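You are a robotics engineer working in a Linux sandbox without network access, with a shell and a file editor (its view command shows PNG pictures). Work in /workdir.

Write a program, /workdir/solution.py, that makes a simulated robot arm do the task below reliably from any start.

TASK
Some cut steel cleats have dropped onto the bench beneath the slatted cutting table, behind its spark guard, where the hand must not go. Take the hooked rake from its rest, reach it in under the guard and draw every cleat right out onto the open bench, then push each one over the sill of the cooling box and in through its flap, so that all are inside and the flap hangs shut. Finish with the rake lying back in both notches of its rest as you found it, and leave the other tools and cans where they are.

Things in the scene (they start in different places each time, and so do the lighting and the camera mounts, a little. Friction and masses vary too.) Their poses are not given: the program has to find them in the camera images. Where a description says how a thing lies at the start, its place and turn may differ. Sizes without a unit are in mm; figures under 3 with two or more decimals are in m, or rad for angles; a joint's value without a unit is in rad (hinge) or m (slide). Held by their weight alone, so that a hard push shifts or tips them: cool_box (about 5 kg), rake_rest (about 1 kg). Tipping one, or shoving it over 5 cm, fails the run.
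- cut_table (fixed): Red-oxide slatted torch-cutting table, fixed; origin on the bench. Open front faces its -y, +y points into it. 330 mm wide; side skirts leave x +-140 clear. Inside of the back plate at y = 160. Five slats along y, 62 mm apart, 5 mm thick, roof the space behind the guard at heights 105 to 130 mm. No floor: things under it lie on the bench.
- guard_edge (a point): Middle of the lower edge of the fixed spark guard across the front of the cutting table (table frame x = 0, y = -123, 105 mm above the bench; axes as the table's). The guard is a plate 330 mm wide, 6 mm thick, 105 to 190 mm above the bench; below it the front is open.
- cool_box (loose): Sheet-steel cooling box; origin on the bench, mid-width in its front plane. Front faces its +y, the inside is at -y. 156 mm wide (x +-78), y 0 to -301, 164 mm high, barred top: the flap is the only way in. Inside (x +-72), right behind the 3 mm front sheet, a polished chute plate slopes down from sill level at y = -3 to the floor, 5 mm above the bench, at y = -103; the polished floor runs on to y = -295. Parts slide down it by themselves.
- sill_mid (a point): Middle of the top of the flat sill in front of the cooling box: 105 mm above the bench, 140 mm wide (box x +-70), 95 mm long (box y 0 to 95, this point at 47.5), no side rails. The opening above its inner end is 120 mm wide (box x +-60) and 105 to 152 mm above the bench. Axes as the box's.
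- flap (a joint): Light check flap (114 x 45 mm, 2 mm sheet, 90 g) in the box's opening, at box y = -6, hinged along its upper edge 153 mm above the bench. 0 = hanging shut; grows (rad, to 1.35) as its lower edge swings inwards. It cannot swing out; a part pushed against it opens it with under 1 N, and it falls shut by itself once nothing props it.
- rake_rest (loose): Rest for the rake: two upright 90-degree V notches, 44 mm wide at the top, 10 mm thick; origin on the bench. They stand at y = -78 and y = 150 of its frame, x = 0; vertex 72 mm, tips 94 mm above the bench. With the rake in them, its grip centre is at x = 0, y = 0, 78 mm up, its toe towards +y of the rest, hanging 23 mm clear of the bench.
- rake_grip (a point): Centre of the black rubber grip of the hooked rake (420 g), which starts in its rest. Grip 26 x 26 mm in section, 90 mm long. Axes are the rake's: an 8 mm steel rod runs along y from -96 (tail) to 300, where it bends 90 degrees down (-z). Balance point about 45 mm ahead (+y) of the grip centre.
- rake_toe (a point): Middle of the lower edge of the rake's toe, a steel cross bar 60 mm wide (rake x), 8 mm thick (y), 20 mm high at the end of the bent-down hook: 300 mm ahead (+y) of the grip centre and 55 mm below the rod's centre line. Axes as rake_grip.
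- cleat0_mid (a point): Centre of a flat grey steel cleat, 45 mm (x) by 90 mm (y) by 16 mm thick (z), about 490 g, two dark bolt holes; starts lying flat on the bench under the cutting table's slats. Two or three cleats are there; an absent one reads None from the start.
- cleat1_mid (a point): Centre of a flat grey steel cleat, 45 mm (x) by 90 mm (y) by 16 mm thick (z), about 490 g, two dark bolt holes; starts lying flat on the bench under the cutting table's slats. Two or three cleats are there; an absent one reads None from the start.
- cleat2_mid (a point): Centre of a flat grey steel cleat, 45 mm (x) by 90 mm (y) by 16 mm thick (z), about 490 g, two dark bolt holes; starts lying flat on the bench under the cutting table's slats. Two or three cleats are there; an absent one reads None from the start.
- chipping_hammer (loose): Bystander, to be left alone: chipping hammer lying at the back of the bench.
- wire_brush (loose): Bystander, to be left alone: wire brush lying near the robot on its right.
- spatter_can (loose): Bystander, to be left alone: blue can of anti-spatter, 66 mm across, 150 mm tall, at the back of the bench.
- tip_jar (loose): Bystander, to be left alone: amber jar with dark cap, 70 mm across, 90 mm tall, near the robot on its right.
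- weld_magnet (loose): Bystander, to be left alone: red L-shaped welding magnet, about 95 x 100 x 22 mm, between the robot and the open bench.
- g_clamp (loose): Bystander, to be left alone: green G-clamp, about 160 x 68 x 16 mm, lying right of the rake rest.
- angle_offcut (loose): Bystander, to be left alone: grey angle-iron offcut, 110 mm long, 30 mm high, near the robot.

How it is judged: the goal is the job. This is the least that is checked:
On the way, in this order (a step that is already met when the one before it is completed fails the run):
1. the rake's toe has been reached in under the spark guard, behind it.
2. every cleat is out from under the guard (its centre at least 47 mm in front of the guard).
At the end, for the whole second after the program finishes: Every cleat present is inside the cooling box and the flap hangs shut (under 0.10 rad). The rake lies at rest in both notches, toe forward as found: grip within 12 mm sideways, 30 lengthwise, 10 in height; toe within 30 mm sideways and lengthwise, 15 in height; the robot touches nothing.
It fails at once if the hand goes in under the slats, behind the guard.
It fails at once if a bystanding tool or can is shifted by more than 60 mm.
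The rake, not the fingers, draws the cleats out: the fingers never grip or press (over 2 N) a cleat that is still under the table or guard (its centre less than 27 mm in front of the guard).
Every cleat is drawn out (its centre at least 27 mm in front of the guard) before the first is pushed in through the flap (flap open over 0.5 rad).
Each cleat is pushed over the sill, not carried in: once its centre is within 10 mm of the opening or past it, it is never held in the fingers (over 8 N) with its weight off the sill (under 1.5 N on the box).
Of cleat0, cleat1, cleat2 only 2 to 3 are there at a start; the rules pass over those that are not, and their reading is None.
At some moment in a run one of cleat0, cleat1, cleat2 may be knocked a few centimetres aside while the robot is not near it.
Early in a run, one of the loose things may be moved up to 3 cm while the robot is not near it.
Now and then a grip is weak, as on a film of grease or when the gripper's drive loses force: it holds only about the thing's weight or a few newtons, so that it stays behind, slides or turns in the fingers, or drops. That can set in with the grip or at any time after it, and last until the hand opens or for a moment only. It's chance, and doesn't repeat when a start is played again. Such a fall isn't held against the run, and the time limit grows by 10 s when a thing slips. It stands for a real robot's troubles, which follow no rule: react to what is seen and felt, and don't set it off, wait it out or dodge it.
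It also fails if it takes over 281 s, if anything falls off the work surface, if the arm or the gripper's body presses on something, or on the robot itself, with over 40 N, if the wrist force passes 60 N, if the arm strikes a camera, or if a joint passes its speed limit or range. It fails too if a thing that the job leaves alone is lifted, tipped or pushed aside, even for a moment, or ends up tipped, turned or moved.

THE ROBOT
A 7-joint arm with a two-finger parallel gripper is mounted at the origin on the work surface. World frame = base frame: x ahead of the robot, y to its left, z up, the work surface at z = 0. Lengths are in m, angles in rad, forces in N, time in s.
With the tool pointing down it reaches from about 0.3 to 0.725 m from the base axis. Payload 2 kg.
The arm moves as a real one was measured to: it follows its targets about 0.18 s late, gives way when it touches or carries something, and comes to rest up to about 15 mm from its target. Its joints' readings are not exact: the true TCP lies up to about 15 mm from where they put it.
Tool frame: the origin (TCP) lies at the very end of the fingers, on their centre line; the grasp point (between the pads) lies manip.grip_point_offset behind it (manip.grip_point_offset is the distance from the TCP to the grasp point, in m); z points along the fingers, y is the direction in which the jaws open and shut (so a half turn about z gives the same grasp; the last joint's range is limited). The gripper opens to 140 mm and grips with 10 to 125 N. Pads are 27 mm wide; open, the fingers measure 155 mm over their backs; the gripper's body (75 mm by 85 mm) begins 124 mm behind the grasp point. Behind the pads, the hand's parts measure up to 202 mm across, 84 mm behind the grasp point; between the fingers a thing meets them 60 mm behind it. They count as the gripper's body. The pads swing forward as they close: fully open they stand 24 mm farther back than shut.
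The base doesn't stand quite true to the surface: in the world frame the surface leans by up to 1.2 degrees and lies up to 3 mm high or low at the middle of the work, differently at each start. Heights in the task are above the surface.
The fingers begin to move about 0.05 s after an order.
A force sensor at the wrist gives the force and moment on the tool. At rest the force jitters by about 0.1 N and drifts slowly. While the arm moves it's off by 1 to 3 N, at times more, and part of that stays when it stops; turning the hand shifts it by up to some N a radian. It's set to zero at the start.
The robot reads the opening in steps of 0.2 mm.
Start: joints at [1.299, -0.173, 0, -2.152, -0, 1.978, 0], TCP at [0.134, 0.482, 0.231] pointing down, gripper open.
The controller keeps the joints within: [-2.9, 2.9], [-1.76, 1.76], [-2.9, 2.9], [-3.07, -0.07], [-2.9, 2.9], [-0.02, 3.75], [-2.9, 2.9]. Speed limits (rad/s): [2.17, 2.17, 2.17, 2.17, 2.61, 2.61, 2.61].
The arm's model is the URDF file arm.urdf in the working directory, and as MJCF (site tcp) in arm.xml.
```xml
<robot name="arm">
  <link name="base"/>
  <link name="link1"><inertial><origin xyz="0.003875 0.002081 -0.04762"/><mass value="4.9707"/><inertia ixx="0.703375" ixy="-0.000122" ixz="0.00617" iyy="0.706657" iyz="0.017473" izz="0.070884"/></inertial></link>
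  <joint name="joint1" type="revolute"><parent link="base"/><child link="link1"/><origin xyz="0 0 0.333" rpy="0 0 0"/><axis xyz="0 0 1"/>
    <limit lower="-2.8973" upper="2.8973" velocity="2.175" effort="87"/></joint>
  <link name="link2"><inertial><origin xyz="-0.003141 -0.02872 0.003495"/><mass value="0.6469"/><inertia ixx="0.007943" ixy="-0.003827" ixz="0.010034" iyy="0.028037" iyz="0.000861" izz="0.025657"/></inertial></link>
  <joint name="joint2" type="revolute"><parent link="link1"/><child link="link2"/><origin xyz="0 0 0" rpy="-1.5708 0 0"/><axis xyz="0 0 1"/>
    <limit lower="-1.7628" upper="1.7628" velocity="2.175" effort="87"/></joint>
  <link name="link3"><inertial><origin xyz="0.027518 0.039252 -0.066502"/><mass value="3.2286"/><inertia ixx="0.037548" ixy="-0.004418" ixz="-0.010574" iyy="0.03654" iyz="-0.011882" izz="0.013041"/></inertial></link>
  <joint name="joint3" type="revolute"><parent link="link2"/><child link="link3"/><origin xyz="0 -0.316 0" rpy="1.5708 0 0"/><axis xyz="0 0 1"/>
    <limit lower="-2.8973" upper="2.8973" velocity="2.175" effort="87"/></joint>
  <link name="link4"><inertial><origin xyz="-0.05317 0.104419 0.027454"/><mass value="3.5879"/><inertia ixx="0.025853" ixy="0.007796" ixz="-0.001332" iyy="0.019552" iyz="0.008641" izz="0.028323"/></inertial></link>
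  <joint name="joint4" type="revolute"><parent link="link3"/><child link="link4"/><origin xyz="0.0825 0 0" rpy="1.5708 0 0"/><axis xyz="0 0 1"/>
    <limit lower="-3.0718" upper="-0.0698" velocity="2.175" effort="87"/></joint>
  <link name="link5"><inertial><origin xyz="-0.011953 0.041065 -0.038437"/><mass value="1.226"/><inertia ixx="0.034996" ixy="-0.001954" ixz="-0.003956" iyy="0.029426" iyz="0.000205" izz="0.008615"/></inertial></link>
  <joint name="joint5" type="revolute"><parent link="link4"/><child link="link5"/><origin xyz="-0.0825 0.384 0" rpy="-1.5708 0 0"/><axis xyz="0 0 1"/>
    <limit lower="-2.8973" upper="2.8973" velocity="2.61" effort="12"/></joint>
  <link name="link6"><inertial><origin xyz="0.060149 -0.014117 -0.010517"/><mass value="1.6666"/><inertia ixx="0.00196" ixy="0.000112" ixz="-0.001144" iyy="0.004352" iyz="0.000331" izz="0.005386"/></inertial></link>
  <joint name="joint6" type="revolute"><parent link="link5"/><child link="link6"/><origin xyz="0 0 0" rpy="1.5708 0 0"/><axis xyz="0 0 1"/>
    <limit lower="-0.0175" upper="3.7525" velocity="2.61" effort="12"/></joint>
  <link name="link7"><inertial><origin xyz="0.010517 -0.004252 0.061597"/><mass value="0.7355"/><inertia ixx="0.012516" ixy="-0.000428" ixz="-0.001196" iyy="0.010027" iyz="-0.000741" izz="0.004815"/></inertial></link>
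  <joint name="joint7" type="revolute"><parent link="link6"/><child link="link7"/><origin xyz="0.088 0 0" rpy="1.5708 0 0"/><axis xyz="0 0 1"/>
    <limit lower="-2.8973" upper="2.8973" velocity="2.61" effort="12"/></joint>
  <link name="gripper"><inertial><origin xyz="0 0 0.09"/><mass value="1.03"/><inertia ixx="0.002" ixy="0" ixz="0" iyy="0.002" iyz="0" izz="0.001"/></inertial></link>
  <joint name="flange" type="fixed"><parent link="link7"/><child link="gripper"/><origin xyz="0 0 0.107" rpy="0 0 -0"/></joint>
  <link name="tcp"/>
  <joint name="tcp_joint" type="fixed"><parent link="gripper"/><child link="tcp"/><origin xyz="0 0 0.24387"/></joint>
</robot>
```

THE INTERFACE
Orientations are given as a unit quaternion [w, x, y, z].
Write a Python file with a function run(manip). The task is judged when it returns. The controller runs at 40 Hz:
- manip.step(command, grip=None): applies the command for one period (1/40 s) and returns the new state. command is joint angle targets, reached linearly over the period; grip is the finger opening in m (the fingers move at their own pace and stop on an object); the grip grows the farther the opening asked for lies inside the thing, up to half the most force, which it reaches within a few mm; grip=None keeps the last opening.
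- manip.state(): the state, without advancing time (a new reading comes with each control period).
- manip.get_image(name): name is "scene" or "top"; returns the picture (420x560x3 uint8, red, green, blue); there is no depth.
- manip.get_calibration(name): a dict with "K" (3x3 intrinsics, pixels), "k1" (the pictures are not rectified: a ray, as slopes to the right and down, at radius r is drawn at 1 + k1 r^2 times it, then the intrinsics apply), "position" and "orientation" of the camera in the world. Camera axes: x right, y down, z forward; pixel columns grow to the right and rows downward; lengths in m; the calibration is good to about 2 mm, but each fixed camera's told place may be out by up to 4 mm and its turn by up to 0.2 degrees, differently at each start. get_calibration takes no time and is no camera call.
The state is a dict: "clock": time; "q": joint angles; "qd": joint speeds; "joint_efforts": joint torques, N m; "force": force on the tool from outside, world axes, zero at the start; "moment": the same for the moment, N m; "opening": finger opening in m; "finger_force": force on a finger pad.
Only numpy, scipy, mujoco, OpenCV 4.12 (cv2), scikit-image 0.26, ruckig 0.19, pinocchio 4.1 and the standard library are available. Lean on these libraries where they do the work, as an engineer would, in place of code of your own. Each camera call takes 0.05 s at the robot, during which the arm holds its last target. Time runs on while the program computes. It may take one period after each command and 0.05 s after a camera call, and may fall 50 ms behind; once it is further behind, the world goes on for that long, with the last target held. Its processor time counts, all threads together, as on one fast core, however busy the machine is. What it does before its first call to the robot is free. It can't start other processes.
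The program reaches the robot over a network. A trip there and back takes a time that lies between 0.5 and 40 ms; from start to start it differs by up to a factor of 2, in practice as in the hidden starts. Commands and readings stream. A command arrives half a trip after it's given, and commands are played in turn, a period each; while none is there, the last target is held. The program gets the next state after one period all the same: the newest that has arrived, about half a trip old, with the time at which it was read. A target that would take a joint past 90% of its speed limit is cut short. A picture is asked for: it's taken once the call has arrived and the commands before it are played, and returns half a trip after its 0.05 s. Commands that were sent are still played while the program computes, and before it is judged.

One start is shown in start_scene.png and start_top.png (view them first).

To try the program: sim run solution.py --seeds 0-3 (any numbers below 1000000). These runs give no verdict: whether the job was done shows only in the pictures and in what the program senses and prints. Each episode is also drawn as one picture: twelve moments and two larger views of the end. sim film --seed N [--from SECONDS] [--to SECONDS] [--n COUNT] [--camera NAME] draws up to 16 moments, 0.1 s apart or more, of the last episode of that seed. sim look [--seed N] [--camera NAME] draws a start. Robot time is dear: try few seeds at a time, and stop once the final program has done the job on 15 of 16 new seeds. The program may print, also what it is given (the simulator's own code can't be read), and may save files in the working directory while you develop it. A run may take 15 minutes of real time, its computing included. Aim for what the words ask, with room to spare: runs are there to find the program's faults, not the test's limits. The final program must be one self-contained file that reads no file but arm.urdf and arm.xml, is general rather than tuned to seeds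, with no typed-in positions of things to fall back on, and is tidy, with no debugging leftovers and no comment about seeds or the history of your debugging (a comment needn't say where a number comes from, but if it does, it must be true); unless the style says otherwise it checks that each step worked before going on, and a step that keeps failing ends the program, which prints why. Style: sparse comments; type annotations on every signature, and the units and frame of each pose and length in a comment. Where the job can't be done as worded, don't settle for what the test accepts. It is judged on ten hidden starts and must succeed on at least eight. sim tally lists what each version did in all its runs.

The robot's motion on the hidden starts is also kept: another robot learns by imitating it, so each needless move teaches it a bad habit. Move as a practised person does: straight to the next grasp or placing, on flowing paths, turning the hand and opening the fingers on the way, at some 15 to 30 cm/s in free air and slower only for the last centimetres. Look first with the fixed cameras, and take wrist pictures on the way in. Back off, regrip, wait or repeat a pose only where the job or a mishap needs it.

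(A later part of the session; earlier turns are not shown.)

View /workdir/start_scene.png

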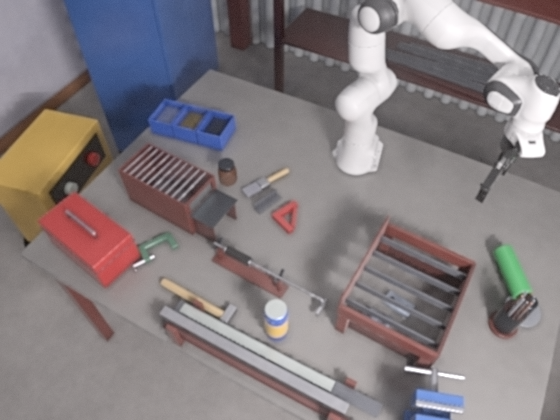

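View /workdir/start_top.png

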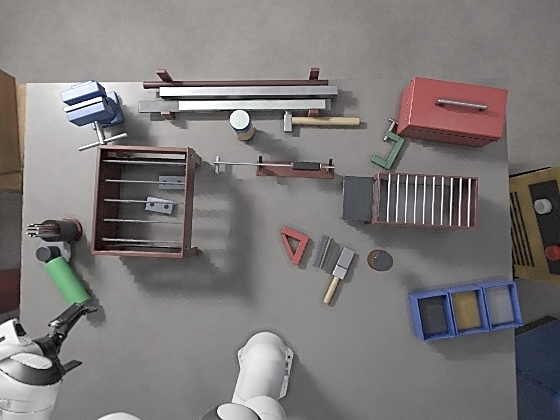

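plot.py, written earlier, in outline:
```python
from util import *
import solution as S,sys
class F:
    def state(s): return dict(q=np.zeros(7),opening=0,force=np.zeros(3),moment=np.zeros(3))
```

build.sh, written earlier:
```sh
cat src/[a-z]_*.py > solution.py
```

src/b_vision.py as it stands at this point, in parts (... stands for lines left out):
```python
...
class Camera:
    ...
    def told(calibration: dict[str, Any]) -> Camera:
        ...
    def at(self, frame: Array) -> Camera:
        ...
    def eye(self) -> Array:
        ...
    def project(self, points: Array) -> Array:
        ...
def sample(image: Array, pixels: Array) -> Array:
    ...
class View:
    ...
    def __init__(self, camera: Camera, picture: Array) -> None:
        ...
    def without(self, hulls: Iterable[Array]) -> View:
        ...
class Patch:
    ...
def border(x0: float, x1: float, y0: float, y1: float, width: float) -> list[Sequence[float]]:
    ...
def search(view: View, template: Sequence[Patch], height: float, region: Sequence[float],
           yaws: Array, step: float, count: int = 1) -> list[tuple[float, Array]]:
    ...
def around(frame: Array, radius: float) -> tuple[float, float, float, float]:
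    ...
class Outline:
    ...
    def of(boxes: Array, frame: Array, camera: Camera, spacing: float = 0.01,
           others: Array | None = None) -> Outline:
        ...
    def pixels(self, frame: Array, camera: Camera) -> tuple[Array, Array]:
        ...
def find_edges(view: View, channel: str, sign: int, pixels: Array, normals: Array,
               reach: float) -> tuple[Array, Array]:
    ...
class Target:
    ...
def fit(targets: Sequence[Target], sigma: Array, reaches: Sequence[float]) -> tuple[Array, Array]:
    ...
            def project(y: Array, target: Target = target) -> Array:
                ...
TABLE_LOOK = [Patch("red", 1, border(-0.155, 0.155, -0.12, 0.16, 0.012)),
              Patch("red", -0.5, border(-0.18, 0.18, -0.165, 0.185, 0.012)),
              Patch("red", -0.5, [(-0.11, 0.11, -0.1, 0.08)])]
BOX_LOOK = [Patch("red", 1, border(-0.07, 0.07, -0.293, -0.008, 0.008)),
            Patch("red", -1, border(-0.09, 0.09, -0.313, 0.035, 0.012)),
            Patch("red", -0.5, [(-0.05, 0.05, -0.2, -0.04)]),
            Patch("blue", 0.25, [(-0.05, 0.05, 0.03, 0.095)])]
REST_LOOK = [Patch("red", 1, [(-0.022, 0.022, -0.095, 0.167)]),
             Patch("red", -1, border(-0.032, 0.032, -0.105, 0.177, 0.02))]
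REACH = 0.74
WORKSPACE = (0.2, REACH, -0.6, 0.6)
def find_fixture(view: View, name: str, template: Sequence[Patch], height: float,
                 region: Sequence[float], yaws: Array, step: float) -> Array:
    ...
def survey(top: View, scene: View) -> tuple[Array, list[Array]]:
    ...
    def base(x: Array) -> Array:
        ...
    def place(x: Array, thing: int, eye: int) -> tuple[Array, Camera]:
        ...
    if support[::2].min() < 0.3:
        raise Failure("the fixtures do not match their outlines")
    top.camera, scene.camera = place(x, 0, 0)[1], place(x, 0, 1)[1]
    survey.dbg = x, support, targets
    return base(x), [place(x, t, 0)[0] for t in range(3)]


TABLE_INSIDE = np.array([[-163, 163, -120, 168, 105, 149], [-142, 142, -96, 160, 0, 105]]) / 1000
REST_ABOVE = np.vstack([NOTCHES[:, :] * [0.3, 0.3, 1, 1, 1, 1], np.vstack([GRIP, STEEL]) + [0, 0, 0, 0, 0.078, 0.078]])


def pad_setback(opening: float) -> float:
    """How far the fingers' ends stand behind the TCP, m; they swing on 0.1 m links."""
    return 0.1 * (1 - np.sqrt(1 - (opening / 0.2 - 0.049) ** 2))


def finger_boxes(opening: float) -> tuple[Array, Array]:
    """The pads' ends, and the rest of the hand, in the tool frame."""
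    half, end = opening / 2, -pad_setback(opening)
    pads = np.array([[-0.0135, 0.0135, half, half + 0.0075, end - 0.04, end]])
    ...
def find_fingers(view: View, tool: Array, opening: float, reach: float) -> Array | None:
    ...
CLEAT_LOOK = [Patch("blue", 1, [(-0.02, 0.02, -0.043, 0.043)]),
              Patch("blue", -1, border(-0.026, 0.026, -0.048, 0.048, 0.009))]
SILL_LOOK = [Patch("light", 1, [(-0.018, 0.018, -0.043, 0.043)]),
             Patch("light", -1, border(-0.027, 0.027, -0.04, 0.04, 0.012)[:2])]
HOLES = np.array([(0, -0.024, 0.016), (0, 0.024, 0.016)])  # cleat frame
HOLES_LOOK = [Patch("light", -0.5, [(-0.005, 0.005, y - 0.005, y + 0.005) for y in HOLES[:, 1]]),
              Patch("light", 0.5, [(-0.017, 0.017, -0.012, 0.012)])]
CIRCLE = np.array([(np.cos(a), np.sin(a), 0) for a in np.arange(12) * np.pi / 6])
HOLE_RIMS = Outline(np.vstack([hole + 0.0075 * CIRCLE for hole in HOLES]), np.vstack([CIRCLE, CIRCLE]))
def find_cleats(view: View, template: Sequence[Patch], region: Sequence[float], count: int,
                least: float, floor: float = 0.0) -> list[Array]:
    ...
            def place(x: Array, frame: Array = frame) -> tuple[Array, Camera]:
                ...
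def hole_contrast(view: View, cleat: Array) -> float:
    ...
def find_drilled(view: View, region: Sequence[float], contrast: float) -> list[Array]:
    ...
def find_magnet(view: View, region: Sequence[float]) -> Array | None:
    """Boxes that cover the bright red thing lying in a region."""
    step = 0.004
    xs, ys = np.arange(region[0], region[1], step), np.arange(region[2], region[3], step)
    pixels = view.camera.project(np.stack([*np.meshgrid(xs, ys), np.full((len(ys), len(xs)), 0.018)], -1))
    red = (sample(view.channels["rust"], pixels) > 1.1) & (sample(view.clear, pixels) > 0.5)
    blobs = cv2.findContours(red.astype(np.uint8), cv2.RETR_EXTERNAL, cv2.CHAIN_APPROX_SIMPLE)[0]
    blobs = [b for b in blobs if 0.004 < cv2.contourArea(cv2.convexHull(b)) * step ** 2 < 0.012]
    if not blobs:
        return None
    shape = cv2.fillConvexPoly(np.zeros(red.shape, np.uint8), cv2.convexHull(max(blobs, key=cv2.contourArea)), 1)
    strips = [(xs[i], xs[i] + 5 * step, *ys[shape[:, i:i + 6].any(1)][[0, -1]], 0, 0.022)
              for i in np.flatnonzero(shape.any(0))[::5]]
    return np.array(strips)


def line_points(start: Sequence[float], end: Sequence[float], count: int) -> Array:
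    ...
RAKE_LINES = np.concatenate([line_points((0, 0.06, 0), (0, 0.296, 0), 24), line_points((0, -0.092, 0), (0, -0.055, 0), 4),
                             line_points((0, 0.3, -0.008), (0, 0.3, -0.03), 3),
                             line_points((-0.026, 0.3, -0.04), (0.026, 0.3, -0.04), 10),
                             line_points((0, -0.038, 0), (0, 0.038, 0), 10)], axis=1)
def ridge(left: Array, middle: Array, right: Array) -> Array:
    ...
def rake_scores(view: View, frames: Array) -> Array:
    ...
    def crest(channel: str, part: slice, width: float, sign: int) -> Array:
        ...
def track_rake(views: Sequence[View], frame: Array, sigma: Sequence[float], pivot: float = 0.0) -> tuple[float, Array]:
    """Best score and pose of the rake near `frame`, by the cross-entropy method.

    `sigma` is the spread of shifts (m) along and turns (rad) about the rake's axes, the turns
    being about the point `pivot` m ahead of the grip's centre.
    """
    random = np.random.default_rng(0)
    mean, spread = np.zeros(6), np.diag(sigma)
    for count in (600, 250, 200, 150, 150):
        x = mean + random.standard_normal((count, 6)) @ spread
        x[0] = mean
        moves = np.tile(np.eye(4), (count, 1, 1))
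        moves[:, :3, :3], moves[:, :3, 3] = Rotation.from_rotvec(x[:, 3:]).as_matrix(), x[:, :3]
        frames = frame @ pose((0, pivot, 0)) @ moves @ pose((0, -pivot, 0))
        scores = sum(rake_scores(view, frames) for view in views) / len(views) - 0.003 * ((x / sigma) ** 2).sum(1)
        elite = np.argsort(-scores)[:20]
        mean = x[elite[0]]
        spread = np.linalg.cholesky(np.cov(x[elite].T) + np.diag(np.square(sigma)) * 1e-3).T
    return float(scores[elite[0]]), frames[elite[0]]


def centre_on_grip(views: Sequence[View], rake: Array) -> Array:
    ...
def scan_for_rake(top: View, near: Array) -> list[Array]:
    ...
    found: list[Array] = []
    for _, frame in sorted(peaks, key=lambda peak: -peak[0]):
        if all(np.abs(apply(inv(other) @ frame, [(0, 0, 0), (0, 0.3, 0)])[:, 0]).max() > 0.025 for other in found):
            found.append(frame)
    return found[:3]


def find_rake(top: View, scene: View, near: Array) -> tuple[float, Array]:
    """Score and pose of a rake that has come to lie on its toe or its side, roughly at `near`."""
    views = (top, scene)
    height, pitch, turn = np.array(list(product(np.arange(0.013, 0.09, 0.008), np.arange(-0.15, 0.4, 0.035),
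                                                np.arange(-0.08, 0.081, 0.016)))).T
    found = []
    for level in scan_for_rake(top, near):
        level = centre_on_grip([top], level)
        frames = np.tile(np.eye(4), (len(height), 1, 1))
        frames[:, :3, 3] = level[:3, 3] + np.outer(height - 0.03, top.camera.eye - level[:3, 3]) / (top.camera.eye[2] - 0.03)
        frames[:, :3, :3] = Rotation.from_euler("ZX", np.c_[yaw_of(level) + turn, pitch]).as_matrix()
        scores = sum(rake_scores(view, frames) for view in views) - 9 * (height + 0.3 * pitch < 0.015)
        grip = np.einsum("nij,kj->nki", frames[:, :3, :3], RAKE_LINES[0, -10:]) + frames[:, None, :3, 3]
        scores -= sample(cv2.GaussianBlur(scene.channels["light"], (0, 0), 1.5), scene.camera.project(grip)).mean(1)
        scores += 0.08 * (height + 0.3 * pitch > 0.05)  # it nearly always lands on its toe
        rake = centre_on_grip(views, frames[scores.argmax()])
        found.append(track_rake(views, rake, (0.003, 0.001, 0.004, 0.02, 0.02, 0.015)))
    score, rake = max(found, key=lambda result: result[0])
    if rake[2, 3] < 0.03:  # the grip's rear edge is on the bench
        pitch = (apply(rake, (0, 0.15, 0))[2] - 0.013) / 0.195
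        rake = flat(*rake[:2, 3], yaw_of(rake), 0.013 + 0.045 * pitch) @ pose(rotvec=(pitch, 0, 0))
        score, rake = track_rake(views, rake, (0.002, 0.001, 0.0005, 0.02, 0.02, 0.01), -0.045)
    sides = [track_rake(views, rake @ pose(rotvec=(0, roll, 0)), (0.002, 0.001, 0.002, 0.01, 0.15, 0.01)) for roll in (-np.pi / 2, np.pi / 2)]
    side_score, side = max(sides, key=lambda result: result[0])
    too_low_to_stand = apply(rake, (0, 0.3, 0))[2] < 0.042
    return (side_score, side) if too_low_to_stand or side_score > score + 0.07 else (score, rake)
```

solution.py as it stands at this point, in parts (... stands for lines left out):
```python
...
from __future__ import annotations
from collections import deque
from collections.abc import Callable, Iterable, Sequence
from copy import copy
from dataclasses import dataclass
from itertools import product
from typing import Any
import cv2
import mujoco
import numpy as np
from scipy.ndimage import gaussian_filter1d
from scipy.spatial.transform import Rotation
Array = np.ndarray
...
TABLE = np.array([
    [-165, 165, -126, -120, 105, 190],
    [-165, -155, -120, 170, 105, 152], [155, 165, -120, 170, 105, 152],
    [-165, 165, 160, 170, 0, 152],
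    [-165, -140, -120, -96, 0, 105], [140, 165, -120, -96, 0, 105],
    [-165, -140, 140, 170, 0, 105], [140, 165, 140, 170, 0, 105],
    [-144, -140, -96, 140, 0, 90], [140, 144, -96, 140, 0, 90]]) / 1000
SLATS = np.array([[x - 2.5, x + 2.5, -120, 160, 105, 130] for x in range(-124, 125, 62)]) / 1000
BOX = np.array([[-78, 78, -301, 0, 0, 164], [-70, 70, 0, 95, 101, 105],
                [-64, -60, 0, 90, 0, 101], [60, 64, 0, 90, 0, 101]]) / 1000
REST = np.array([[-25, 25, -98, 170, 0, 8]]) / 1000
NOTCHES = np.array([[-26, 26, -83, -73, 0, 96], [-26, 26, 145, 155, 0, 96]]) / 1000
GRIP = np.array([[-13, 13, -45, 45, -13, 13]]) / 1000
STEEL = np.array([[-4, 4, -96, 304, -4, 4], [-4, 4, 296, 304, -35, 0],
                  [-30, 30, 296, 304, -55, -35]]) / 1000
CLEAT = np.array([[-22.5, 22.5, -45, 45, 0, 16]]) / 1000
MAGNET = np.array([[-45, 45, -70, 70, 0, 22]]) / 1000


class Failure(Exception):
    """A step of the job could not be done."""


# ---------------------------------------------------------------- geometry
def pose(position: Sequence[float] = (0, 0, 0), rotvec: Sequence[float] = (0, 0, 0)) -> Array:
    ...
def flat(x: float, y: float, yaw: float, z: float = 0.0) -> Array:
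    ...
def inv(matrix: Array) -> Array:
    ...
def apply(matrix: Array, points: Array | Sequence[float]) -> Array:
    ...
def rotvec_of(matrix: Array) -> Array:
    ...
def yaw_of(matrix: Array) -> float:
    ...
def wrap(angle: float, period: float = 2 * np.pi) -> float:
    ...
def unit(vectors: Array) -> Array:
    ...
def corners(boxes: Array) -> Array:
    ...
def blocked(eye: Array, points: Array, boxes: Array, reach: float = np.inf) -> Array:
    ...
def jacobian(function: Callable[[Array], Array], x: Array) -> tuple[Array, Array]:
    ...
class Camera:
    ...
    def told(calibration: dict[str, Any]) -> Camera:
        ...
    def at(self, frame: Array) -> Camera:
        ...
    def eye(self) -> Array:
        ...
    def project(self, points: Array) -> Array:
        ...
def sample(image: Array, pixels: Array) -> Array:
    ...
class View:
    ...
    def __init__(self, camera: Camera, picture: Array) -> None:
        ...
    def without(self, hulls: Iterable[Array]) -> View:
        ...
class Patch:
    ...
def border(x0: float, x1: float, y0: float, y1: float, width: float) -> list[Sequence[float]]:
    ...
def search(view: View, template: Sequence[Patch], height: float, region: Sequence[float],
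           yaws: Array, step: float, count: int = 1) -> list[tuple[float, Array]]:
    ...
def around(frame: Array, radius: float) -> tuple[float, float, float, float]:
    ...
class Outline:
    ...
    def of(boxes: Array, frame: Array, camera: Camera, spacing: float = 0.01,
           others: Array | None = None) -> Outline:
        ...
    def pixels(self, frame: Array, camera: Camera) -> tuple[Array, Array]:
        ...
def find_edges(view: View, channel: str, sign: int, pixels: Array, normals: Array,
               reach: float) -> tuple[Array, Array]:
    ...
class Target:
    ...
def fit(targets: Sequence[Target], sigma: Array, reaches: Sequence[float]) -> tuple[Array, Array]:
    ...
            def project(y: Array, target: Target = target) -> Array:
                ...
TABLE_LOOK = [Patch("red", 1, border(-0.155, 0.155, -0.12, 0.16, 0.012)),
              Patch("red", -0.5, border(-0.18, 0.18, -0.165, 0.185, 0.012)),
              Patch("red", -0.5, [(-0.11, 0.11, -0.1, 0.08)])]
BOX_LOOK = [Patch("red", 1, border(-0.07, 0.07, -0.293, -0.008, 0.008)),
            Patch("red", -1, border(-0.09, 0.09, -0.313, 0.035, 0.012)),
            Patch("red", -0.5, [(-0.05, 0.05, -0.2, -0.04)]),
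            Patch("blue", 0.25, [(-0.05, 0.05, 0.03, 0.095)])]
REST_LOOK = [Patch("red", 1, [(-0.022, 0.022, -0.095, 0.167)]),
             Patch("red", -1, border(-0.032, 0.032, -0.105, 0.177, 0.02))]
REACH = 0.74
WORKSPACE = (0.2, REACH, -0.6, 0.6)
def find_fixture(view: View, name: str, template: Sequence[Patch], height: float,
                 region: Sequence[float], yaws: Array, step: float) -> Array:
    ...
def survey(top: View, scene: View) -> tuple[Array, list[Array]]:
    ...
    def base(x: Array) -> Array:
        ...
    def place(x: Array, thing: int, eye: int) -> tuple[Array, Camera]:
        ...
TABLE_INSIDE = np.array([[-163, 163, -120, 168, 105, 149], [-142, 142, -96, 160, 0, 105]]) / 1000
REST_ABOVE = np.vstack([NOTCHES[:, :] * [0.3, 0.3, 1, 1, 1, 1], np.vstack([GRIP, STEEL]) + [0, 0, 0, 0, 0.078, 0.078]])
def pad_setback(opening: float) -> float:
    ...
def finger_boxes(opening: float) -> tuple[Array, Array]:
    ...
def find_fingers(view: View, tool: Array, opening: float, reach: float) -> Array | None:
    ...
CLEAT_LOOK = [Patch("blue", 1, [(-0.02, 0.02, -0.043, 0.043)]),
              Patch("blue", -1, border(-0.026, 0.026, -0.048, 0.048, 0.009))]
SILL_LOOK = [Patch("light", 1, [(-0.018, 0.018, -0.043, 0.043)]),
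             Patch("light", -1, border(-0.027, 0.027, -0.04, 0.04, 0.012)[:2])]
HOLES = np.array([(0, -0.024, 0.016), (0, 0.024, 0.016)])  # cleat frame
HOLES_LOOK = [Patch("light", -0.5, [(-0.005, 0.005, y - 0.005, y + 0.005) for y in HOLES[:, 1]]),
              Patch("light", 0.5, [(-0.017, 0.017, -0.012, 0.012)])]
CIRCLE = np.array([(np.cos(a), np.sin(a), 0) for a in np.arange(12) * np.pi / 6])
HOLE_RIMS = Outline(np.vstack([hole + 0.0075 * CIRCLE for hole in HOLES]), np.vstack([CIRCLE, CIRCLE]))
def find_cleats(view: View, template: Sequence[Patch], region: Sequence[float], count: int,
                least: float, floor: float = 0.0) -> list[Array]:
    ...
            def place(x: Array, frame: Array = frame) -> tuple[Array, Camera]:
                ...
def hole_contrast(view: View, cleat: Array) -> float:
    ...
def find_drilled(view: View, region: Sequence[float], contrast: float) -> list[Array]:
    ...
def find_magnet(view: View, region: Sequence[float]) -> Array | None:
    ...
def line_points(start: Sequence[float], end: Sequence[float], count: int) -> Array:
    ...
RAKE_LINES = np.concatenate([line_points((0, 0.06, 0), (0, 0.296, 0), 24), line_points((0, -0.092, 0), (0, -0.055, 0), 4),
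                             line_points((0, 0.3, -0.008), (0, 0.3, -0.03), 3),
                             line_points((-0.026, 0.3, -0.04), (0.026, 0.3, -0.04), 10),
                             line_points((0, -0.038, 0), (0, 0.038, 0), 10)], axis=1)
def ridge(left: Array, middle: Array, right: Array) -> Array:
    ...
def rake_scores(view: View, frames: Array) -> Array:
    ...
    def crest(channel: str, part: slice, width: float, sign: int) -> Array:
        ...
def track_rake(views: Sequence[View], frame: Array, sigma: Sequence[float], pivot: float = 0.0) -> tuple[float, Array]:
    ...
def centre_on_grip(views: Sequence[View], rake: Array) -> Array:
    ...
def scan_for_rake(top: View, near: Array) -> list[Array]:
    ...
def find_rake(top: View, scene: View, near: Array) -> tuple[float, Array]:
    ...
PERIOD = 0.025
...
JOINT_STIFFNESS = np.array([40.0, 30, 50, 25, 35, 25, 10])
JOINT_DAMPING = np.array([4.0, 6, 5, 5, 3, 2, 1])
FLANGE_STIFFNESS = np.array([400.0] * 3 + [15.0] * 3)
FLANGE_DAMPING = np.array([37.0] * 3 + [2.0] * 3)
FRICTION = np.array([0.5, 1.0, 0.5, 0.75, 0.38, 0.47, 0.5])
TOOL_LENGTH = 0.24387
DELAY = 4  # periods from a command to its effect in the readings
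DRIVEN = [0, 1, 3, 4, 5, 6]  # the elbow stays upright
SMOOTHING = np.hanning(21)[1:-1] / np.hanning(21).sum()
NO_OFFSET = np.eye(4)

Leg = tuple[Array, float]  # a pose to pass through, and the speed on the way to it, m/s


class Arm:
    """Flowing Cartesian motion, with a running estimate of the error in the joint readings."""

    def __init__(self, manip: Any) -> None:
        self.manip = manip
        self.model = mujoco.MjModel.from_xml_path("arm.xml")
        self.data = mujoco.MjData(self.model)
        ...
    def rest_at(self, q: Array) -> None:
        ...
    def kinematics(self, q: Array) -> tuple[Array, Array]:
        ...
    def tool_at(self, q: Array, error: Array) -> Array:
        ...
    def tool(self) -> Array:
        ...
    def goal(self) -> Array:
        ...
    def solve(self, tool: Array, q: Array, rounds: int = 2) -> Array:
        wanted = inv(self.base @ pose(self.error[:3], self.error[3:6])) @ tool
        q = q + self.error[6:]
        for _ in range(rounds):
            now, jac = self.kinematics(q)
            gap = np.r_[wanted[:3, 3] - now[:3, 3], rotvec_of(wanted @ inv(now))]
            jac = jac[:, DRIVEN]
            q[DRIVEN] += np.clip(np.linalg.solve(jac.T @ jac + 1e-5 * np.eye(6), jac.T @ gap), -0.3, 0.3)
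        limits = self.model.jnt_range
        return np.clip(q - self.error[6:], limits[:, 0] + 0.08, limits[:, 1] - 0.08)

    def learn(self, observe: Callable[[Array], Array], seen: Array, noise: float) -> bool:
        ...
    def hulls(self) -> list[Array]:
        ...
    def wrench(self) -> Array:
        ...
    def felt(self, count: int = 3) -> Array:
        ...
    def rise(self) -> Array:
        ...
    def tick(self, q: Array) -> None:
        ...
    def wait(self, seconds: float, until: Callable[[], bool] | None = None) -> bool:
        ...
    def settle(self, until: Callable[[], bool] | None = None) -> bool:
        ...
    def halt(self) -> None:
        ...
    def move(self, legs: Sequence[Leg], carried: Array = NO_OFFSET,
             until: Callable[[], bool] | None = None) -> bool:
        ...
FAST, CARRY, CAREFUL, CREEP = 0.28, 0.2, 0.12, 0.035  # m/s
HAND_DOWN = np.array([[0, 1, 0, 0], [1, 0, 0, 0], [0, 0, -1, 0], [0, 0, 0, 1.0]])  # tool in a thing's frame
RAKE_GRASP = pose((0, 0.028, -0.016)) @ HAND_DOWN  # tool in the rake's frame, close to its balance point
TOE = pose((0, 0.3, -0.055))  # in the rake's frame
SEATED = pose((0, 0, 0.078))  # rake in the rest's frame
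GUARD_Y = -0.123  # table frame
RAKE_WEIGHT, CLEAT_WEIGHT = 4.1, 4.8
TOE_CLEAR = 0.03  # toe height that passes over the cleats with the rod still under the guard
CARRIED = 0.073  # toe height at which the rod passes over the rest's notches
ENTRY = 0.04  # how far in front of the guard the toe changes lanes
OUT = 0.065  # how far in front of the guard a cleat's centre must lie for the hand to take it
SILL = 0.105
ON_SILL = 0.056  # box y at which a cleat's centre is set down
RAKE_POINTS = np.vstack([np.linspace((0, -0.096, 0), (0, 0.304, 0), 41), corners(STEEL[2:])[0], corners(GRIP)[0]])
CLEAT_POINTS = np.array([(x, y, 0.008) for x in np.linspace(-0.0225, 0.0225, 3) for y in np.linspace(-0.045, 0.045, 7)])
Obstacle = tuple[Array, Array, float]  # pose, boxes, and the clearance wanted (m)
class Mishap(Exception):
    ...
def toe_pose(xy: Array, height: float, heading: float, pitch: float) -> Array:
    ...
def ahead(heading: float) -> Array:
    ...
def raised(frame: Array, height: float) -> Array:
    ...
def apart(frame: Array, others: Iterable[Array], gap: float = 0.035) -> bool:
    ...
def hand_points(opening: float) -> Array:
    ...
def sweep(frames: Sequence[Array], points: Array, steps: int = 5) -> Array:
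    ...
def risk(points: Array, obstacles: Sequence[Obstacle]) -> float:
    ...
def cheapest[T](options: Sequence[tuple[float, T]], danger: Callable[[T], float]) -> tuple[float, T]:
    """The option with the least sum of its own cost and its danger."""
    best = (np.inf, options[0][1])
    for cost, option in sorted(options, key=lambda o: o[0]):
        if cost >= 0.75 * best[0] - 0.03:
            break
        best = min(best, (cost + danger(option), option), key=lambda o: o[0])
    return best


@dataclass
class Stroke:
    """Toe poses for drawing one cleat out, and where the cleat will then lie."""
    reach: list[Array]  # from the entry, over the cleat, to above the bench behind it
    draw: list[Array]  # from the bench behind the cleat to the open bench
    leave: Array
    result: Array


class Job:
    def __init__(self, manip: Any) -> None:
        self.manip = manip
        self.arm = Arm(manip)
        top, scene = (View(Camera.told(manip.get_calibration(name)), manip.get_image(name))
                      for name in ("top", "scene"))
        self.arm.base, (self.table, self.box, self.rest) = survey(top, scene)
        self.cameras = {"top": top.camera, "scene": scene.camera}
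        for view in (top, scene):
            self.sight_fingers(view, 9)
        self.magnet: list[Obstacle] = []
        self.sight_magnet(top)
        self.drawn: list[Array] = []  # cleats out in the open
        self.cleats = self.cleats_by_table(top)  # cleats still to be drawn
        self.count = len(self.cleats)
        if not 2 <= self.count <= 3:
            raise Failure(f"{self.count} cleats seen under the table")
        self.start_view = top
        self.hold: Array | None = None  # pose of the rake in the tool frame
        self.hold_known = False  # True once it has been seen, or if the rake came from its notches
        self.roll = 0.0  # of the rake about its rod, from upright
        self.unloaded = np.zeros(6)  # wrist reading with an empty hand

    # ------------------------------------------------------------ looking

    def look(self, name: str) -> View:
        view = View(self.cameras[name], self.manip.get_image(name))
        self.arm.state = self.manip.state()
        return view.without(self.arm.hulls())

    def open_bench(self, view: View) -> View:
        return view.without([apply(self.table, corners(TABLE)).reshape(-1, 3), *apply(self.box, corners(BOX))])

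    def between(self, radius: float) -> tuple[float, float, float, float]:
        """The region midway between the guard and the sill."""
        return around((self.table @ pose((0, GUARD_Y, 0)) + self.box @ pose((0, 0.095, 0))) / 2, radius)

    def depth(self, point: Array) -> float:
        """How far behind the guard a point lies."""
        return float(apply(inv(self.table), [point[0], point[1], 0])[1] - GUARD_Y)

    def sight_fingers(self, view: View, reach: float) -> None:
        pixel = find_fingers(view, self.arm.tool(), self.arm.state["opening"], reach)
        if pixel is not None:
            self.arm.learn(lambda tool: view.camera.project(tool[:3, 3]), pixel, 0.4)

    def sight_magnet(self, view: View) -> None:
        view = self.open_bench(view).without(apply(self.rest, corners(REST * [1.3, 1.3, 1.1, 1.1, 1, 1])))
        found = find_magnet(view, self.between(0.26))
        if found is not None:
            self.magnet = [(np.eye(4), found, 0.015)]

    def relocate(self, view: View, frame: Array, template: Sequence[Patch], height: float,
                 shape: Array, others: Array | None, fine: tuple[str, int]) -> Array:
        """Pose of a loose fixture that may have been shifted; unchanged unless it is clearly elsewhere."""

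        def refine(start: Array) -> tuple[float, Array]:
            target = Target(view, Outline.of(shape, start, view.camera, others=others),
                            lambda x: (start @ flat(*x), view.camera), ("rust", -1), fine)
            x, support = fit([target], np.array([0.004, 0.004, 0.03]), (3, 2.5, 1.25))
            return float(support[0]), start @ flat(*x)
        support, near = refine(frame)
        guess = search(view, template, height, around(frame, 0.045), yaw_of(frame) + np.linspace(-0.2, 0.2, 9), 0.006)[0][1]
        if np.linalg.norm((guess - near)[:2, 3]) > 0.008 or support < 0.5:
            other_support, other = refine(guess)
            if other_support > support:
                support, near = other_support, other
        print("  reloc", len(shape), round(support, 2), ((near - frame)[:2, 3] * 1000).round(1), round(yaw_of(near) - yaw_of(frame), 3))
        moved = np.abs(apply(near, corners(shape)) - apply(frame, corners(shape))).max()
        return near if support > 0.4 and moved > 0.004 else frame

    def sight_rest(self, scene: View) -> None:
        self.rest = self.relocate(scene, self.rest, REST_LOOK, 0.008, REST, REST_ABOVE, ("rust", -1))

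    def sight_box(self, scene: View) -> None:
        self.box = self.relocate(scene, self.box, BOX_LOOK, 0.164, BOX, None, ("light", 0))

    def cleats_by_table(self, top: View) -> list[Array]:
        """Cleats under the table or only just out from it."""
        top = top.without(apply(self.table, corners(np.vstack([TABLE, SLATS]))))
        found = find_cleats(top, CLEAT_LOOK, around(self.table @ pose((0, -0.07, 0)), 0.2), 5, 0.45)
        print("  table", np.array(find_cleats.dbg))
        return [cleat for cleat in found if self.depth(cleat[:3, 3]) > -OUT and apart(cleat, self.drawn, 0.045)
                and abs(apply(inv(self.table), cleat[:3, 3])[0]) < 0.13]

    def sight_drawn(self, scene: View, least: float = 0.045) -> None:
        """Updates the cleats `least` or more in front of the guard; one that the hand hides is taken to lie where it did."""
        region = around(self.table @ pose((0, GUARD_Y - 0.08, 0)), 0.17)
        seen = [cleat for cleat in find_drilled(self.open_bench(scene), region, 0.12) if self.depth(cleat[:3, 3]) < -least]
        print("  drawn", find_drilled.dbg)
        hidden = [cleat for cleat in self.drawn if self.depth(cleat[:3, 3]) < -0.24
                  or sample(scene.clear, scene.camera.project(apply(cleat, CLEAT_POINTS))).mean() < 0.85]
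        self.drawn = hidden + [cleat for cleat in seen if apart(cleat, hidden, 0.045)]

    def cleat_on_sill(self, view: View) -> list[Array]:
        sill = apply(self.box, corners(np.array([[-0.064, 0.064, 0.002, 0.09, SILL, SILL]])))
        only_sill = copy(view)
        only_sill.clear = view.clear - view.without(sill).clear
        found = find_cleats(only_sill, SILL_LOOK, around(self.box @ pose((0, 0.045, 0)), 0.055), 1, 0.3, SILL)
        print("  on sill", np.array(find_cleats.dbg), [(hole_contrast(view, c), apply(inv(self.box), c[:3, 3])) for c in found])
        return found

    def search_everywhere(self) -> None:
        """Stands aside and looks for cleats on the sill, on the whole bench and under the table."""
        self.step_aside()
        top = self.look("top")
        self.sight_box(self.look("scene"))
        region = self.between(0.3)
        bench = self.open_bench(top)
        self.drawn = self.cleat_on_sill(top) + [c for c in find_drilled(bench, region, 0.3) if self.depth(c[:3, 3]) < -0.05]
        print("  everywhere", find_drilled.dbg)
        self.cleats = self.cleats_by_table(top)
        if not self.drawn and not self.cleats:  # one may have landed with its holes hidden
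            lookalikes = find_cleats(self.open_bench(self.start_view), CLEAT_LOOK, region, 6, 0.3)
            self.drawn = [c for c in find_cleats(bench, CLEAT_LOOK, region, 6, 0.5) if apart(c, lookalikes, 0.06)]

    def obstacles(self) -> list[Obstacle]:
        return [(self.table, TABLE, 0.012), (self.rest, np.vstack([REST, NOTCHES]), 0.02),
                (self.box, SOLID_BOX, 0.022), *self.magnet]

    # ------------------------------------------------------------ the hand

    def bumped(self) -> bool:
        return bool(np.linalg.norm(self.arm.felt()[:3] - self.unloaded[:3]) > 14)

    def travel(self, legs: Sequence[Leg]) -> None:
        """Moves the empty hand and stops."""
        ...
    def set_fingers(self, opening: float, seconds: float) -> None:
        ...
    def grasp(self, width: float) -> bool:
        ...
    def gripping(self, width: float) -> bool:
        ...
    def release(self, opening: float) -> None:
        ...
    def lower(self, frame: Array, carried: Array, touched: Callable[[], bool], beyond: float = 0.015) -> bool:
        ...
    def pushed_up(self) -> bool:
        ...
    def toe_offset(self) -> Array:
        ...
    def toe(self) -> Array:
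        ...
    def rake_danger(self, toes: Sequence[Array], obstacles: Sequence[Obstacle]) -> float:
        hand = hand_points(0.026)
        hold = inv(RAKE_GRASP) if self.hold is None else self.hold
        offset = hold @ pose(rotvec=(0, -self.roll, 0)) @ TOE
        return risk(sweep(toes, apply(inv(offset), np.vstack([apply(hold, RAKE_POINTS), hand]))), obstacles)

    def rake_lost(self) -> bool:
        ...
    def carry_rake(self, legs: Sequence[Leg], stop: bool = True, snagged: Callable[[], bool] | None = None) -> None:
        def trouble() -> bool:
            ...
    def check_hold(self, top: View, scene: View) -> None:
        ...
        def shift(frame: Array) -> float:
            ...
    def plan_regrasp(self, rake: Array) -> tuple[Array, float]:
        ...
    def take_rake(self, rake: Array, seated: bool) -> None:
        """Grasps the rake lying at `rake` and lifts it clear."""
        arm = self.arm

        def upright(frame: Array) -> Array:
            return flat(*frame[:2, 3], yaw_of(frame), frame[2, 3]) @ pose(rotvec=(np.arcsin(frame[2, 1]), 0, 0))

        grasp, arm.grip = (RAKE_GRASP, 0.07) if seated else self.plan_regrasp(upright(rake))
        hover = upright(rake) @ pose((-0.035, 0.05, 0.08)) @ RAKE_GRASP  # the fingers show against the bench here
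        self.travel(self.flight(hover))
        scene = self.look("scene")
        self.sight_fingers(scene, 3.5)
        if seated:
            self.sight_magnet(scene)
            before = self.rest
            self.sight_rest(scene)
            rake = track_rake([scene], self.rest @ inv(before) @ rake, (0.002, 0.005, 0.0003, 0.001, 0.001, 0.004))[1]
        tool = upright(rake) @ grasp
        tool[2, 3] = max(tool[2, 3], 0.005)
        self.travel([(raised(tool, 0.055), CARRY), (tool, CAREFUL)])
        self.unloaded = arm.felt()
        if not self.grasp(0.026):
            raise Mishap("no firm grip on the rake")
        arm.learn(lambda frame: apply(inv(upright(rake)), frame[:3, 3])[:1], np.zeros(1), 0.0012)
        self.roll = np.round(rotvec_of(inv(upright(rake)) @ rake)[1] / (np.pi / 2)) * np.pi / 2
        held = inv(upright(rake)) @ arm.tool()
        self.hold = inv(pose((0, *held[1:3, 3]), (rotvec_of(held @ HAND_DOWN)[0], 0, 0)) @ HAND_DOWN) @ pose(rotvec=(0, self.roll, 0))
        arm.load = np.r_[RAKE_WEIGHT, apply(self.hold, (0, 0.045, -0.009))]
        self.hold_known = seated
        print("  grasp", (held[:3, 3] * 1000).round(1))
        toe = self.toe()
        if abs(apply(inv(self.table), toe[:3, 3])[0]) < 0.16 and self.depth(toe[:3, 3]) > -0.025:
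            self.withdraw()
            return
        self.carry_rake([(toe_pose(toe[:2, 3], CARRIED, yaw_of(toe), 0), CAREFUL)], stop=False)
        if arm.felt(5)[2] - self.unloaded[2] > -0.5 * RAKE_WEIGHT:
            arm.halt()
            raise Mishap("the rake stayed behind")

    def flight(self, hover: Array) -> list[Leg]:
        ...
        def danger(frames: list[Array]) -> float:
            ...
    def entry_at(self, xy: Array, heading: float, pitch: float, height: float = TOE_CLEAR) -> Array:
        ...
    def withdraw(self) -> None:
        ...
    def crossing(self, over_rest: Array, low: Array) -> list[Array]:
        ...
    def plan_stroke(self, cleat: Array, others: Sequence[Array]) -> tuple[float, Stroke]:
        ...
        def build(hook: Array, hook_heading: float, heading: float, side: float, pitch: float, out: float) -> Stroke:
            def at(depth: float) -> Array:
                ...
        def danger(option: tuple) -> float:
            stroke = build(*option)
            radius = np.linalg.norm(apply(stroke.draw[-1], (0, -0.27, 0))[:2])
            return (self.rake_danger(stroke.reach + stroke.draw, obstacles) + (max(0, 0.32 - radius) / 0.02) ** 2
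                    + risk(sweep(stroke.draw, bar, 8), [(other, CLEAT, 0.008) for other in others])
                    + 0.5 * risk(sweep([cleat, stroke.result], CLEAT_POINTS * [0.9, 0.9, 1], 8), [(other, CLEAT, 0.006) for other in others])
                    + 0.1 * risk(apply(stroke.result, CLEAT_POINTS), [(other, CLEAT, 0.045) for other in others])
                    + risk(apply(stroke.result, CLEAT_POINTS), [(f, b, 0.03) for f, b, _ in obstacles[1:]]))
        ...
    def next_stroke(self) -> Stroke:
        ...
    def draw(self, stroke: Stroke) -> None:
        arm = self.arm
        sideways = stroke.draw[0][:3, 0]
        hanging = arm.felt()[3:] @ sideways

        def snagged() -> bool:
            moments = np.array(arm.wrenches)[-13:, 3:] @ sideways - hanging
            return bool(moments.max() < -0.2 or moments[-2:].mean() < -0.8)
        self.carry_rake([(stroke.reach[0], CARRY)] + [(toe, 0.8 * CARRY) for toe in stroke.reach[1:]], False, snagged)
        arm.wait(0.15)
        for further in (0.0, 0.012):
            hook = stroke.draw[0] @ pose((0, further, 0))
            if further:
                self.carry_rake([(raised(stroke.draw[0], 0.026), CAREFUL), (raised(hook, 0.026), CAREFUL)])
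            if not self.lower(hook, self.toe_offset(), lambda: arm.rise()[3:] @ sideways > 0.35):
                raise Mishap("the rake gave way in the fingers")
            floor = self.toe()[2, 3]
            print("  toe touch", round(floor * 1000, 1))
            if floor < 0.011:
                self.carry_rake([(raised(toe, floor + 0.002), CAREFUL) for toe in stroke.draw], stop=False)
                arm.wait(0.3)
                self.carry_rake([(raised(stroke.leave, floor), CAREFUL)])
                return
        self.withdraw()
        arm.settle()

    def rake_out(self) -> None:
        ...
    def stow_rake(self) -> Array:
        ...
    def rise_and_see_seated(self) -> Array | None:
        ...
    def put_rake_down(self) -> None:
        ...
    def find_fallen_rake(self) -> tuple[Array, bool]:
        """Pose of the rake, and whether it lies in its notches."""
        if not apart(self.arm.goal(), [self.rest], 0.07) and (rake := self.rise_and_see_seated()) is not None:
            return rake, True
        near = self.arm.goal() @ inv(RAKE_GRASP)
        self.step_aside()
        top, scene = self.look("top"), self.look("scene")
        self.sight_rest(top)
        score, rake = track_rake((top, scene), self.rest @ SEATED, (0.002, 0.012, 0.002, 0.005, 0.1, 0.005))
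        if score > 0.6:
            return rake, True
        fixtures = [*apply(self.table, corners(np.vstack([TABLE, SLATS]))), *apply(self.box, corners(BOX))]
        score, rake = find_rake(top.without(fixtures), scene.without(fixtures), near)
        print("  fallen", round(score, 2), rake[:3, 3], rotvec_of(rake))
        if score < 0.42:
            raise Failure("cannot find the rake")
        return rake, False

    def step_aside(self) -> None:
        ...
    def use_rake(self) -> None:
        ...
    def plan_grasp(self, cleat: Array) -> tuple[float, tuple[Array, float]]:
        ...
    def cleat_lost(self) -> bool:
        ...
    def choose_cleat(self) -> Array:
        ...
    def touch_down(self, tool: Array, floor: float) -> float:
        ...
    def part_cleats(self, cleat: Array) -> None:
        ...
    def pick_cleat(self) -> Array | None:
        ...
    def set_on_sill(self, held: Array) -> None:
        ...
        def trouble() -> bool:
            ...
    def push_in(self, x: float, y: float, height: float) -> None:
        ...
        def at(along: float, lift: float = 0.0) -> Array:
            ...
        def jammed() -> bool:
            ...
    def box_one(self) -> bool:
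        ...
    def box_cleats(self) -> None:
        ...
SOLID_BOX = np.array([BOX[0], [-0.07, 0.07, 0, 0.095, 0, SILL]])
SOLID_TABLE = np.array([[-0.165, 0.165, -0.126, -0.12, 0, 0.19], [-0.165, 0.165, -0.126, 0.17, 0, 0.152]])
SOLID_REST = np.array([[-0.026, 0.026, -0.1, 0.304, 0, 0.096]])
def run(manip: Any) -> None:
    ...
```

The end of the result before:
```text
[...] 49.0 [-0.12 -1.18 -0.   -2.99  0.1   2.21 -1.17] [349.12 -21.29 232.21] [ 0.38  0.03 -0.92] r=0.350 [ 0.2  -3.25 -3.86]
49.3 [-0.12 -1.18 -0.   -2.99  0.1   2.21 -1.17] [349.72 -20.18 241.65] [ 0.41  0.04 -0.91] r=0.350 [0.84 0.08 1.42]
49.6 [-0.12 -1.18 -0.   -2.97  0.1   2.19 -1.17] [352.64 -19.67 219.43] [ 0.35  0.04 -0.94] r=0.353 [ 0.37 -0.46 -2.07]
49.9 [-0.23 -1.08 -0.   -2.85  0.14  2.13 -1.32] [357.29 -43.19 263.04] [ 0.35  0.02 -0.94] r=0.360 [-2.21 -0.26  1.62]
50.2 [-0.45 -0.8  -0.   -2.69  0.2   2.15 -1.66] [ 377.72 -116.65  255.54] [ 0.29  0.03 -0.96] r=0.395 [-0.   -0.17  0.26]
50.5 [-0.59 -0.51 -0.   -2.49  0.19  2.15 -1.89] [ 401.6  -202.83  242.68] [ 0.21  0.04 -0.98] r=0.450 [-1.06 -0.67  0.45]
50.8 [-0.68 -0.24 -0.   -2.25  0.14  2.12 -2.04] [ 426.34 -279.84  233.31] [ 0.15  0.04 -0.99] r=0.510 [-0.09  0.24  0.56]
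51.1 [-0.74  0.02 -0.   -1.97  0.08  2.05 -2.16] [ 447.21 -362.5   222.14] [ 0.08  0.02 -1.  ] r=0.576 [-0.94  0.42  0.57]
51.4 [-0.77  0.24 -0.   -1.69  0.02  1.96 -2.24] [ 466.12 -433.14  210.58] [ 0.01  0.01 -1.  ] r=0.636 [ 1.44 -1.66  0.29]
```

```bash
cd /workdir && cat > d2.py <<'E'
from plot import *
a=S.Arm(F())
for q4 in(-2.99,-3.02,-3.035,-3.05):
    T,_=a.kinematics(np.array([0,-0.5,0,q4,0,-0.5-q4,0]));print(q4,np.linalg.norm(a.data.xpos[5]-a.data.xpos[2]),T[:3,3])
E
python d2.py; cat dry.py build.sh; cat v5.py | head -40
```

```text
-2.99 0.2278553206100043 [3.07377556e-01 5.49535162e-06 4.37054404e-02]
-3.02 0.21805893761686695 [2.99585604e-01 5.49242357e-06 3.48673928e-02]
-3.035 0.2131602600148174 [2.95591081e-01 5.49036656e-06 3.05370179e-02]
-3.05 0.2082627579196326 [2.91532055e-01 5.48791482e-06 2.62670457e-02]
from v1 import *
import lsim0
for i in range(12):
    d=load(i);m=lsim0.M(1,.065);m.get_image=lambda n:d[n];m.get_calibration=lambda n:d[n+"_cal"]
    t=time.process_time();j=S.Job(m);print(i,"init %.2f"%(time.process_time()-t),j.arm.error*1000)
    j.hold=S.inv(S.RAKE_GRASP);hv=S.raised(j.rest@S.SEATED@S.RAKE_GRASP,.06);print("  flight",[f[:3,3] for f,_ in j.flight(hv)])
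    j.arm.rest_at(j.arm.solve(hv,np.array([0,.4,0,-2,0,2.4,-1.5]),20));dr=[];over=S.raised(j.rest@S.SEATED@S.TOE,.05)
    while j.cleats:
        t=time.process_time();st=j.next_stroke(dr);t=time.process_time()-t
        if not dr: print("  cross",[f[:3,3] for f in [over]+j.crossing(over,st.reach[0])+[st.reach[0]]])
        k=np.argmin([np.linalg.norm(c[:2,3]-st.draw[0][:2,3]) for c in j.cleats]);j.cleats.pop(k);dr.append(st.result);print("    %.2fs"%t,S.apply(S.inv(j.table),st.result[:3,3])*1000)
        j.arm.rest_at(j.arm.solve(st.leave@S.inv(j.toe_offset()),j.arm.coming[-1],20))
    print("  back",[f[:3,3] for f in j.crossing(over,st.leave)])
cat src/[a-z]_*.py > solution.py
from pics import *
import time
np.set_printoptions(precision=3,suppress=True,linewidth=200)
class F:
    def state(s): return dict(q=np.zeros(7),opening=0,force=np.zeros(3),moment=np.zeros(3))
def getv(r,n,t):
    p=min([p for p in r['pics'] if p['n']==n],key=lambda p:abs(p['s']['clock']-t));a=S.Arm(F());a.base=r["base"];a.state=p["s"];a.error=p.get("err",a.error)
    return S.View(r["C"][n],p["im"]).without(a.hulls()),p
def test(k,t,xy,T):
    r=run(k);(top,p),(sc,p2)=getv(r,"top",t),getv(r,"scene",t)
    fx=[*S.apply(r["table"],S.corners(np.vstack([S.TABLE,S.SLATS]))),*S.apply(p["box"],S.corners(S.BOX))]
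    t0=time.process_time();s,f=S.find_rake(top.without(fx),sc.without(fx),S.flat(*xy,0));print(k,t,round(s,2),f[:3,3],S.rotvec_of(f),time.process_time()-t0)
    for v,q in((top,p),(sc,p2)): T.append(crop(q["im"],v.camera.project(S.apply(f,[0,.1,0])),v.camera.project(S.apply(f,S.RAKE_POINTS[::1][[0,10,20,30,40,*range(41,57)]])),3.2,470))
if __name__=="__main__":
    T=[]
    for t,xy in((12.8,(.48,0)),(24.3,(.48,0)),(37,(.66,-.17))): test(0,t,xy,T)
    save("a",np.vstack([np.hstack(T[0::2]),np.hstack(T[1::2])]))
    from v1 import views
    for i in range(12):
        top,sc=views(load(i));b,fr=S.survey(top,sc);fx=[*S.apply(fr[0],S.corners(np.vstack([S.TABLE,S.SLATS]))),*S.apply(fr[1],S.corners(S.BOX))]
        s,f=S.find_rake(top.without(fx),sc.without(fx),fr[2]@S.flat(-.05,.04,.2));e=S.inv(fr[2]@S.SEATED)@f;print(i,round(s,2),e[:3,3],S.rotvec_of(e))
```

```bash
cd /workdir && cat > ed1.py <<'E'
import re
def sub(f,a,b,n=1):
    s=open(f).read();assert s.count(a)>=1,(f,a);open(f,"w").write(s.replace(a,b) if n==0 else s.replace(a,b,n))
A,B,C,D=["src/%s.py"%n for n in("a_head","b_vision","c_arm","d_task")]
if __name__=="__main__":
    sub(A,"MAGNET = np.array([[-45, 45, -70, 70, 0, 22]]) / 1000\n",'''TABLE_INSIDE = np.array([[-163, 163, -120, 168, 105, 149], [-142, 142, -96, 160, 0, 105]]) / 1000
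REST_ABOVE = np.vstack([NOTCHES * [0.3, 0.3, 1, 1, 1, 1], np.vstack([GRIP, STEEL]) + [0, 0, 0, 0, 0.078, 0.078]])
SOLID_TABLE = np.array([[-165, 165, -126, -120, 0, 190], [-165, 165, -126, 170, 0, 152]]) / 1000
SOLID_BOX = np.array([[-78, 78, -301, 0, 0, 164], [-70, 70, 0, 95, 0, 105]]) / 1000
SOLID_REST = np.array([[-26, 26, -100, 304, 0, 96]]) / 1000  # with the rake in it
MAGNET_HEIGHT = 0.022
''')
    s=open(B).read();s=re.sub(r"TABLE_INSIDE = .*\nREST_ABOVE = .*\n\n\n","",s);open(B,"w").write(s)
    s=open(D).read();s=re.sub(r"SOLID_BOX = .*\nSOLID_TABLE = .*\nSOLID_REST = .*\n\n\n","",s);open(D,"w").write(s)
    sub(B,"[[0, -1]], 0, 0.022)","[[0, -1]], 0, MAGNET_HEIGHT)")
    # reach
    sub(C,'''class Arm:''','''def cramp(tool: Array) -> float:
    """How much farther out from the base the tool must go for the elbow to stay within its range."""
    x, y, z = apply(tool, (0, 0, -TOOL_LENGTH - 0.107))
    return max(0.0, 0.088 + np.sqrt(max(0.0, FOLDED ** 2 - (z - 0.333) ** 2)) - np.hypot(x, y))


class Arm:''')
    sub(C,"DELAY = 4","FOLDED = 0.217  # shoulder to wrist with the elbow almost fully bent\nDELAY = 4")
    sub(C,"        q = q + self.error[6:]\n","        wanted[:2, 3] += cramp(wanted) * unit(wanted[:2, 3])\n        q = q + self.error[6:]\n")
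    sub(C,"limits[:, 0] + 0.08, limits[:, 1] - 0.08","limits[:, 0] + 0.035, limits[:, 1] - 0.035")
    sub(D,'''        return risk(sweep(toes, apply(inv(offset), np.vstack([apply(hold, RAKE_POINTS), hand]))), obstacles)
''','''        points = apply(inv(offset), np.vstack([apply(hold, RAKE_POINTS), hand]))
        cramped = max(cramp(pose(-0.01 * unit(toe[:3, 3])) @ toe @ inv(offset)) for toe in toes)
        return risk(sweep(toes, points), obstacles) + (cramped / 0.005) ** 2
''')
    sub(D,'''            radius = np.linalg.norm(apply(stroke.draw[-1], (0, -0.27, 0))[:2])
''','')
    sub(D,''' + (max(0, 0.32 - radius) / 0.02) ** 2''','')
    sub(D,'''            if not self.lower(hook, self.toe_offset(), lambda: arm.rise()[3:] @ sideways > 0.35):''','''            if not self.lower(hook, self.toe_offset(), grounded):''')
    sub(D,'''        self.carry_rake([(stroke.reach[0], CARRY)] +''','''
        def grounded() -> bool:
            return bool(arm.rise()[3:] @ sideways > 0.35 or arm.felt()[3:] @ sideways - hanging > 0.8)
        self.carry_rake([(stroke.reach[0], CARRY)] +''')
    # magnet as support
    sub(B,'''def find_rake(top: View, scene: View, near: Array) -> tuple[float, Array]:
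    """Score and pose of a rake that has come to lie on its toe or its side, roughly at `near`."""
    views = (top, scene)
    height, pitch, turn = np.array(list(product(np.arange(0.013, 0.09, 0.008), np.arange(-0.15, 0.4, 0.035),
''','''def find_rake(top: View, scene: View, near: Array, ground: Callable[[Array], float]) -> tuple[float, Array]:
    """Score and pose of a rake that has come to lie on its toe or its side, roughly at `near`.

    `ground` gives the height of what lies below the grip for a pose of the rake.
    """
    views = (top, scene)
    height, pitch, turn = np.array(list(product(np.arange(0.013, 0.09, 0.008), np.arange(-0.15, 0.4, 0.035),
''')
    sub(B,'''- 9 * (height + 0.3 * pitch < 0.015)
''','''
        scores -= 9 * ((height + 0.3 * pitch < 0.015) | (height < ground(level) + 0.012))
''')
    sub(B,'''    if rake[2, 3] < 0.03:  # the grip's rear edge is on the bench
        pitch = (apply(rake, (0, 0.15, 0))[2] - 0.013) / 0.195
        rake = flat(*rake[:2, 3], yaw_of(rake), 0.013 + 0.045 * pitch) @ pose(rotvec=(pitch, 0, 0))
''','''    lowest = ground(rake) + 0.013
    if rake[2, 3] < lowest + 0.017:  # the grip's rear edge is down
        pitch = (apply(rake, (0, 0.15, 0))[2] - lowest) / 0.195
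        rake = flat(*rake[:2, 3], yaw_of(rake), lowest + 0.045 * abs(pitch)) @ pose(rotvec=(pitch, 0, 0))
''')
    sub(D,'''    # ------------------------------------------------------------ the hand
''','''    def ground(self, points: Array) -> float:
        """Height of what lies below the points: the magnet, or the bench."""
        over = risk(points * [1, 1, 0] + [0, 0, 0.01], [(frame, boxes, 0.002) for frame, boxes, _ in self.magnet])
        return MAGNET_HEIGHT if over else 0.0

    # ------------------------------------------------------------ the hand
''')
    sub(D,'''find_rake(top.without(fixtures), scene.without(fixtures), near)''','''find_rake(top.without(fixtures), scene.without(fixtures), near,
                                lambda frame: self.ground(apply(frame, RAKE_LINES[0, -10:])))''')
    sub(D,'''        tool[2, 3] = max(tool[2, 3], 0.005)
''','''        pads = apply(tool, corners(finger_boxes(arm.grip)[0] * [1, 1, 1.1, 1.1, 1, 1]).reshape(-1, 3))
        tool[2, 3] = max(tool[2, 3], self.ground(sweep([np.eye(4), pose(-0.02 * tool[:3, 1])], pads)) + 0.004)
''')
E
python ed1.py; grep -n "scores = sum(rake_scores(view, frames) for view in views)" src/b_vision.py
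```

```text
413:        scores = sum(rake_scores(view, frames) for view in views) / len(views) - 0.003 * ((x / sigma) ** 2).sum(1)
472:        scores = sum(rake_scores(view, frames) for view in views)
```

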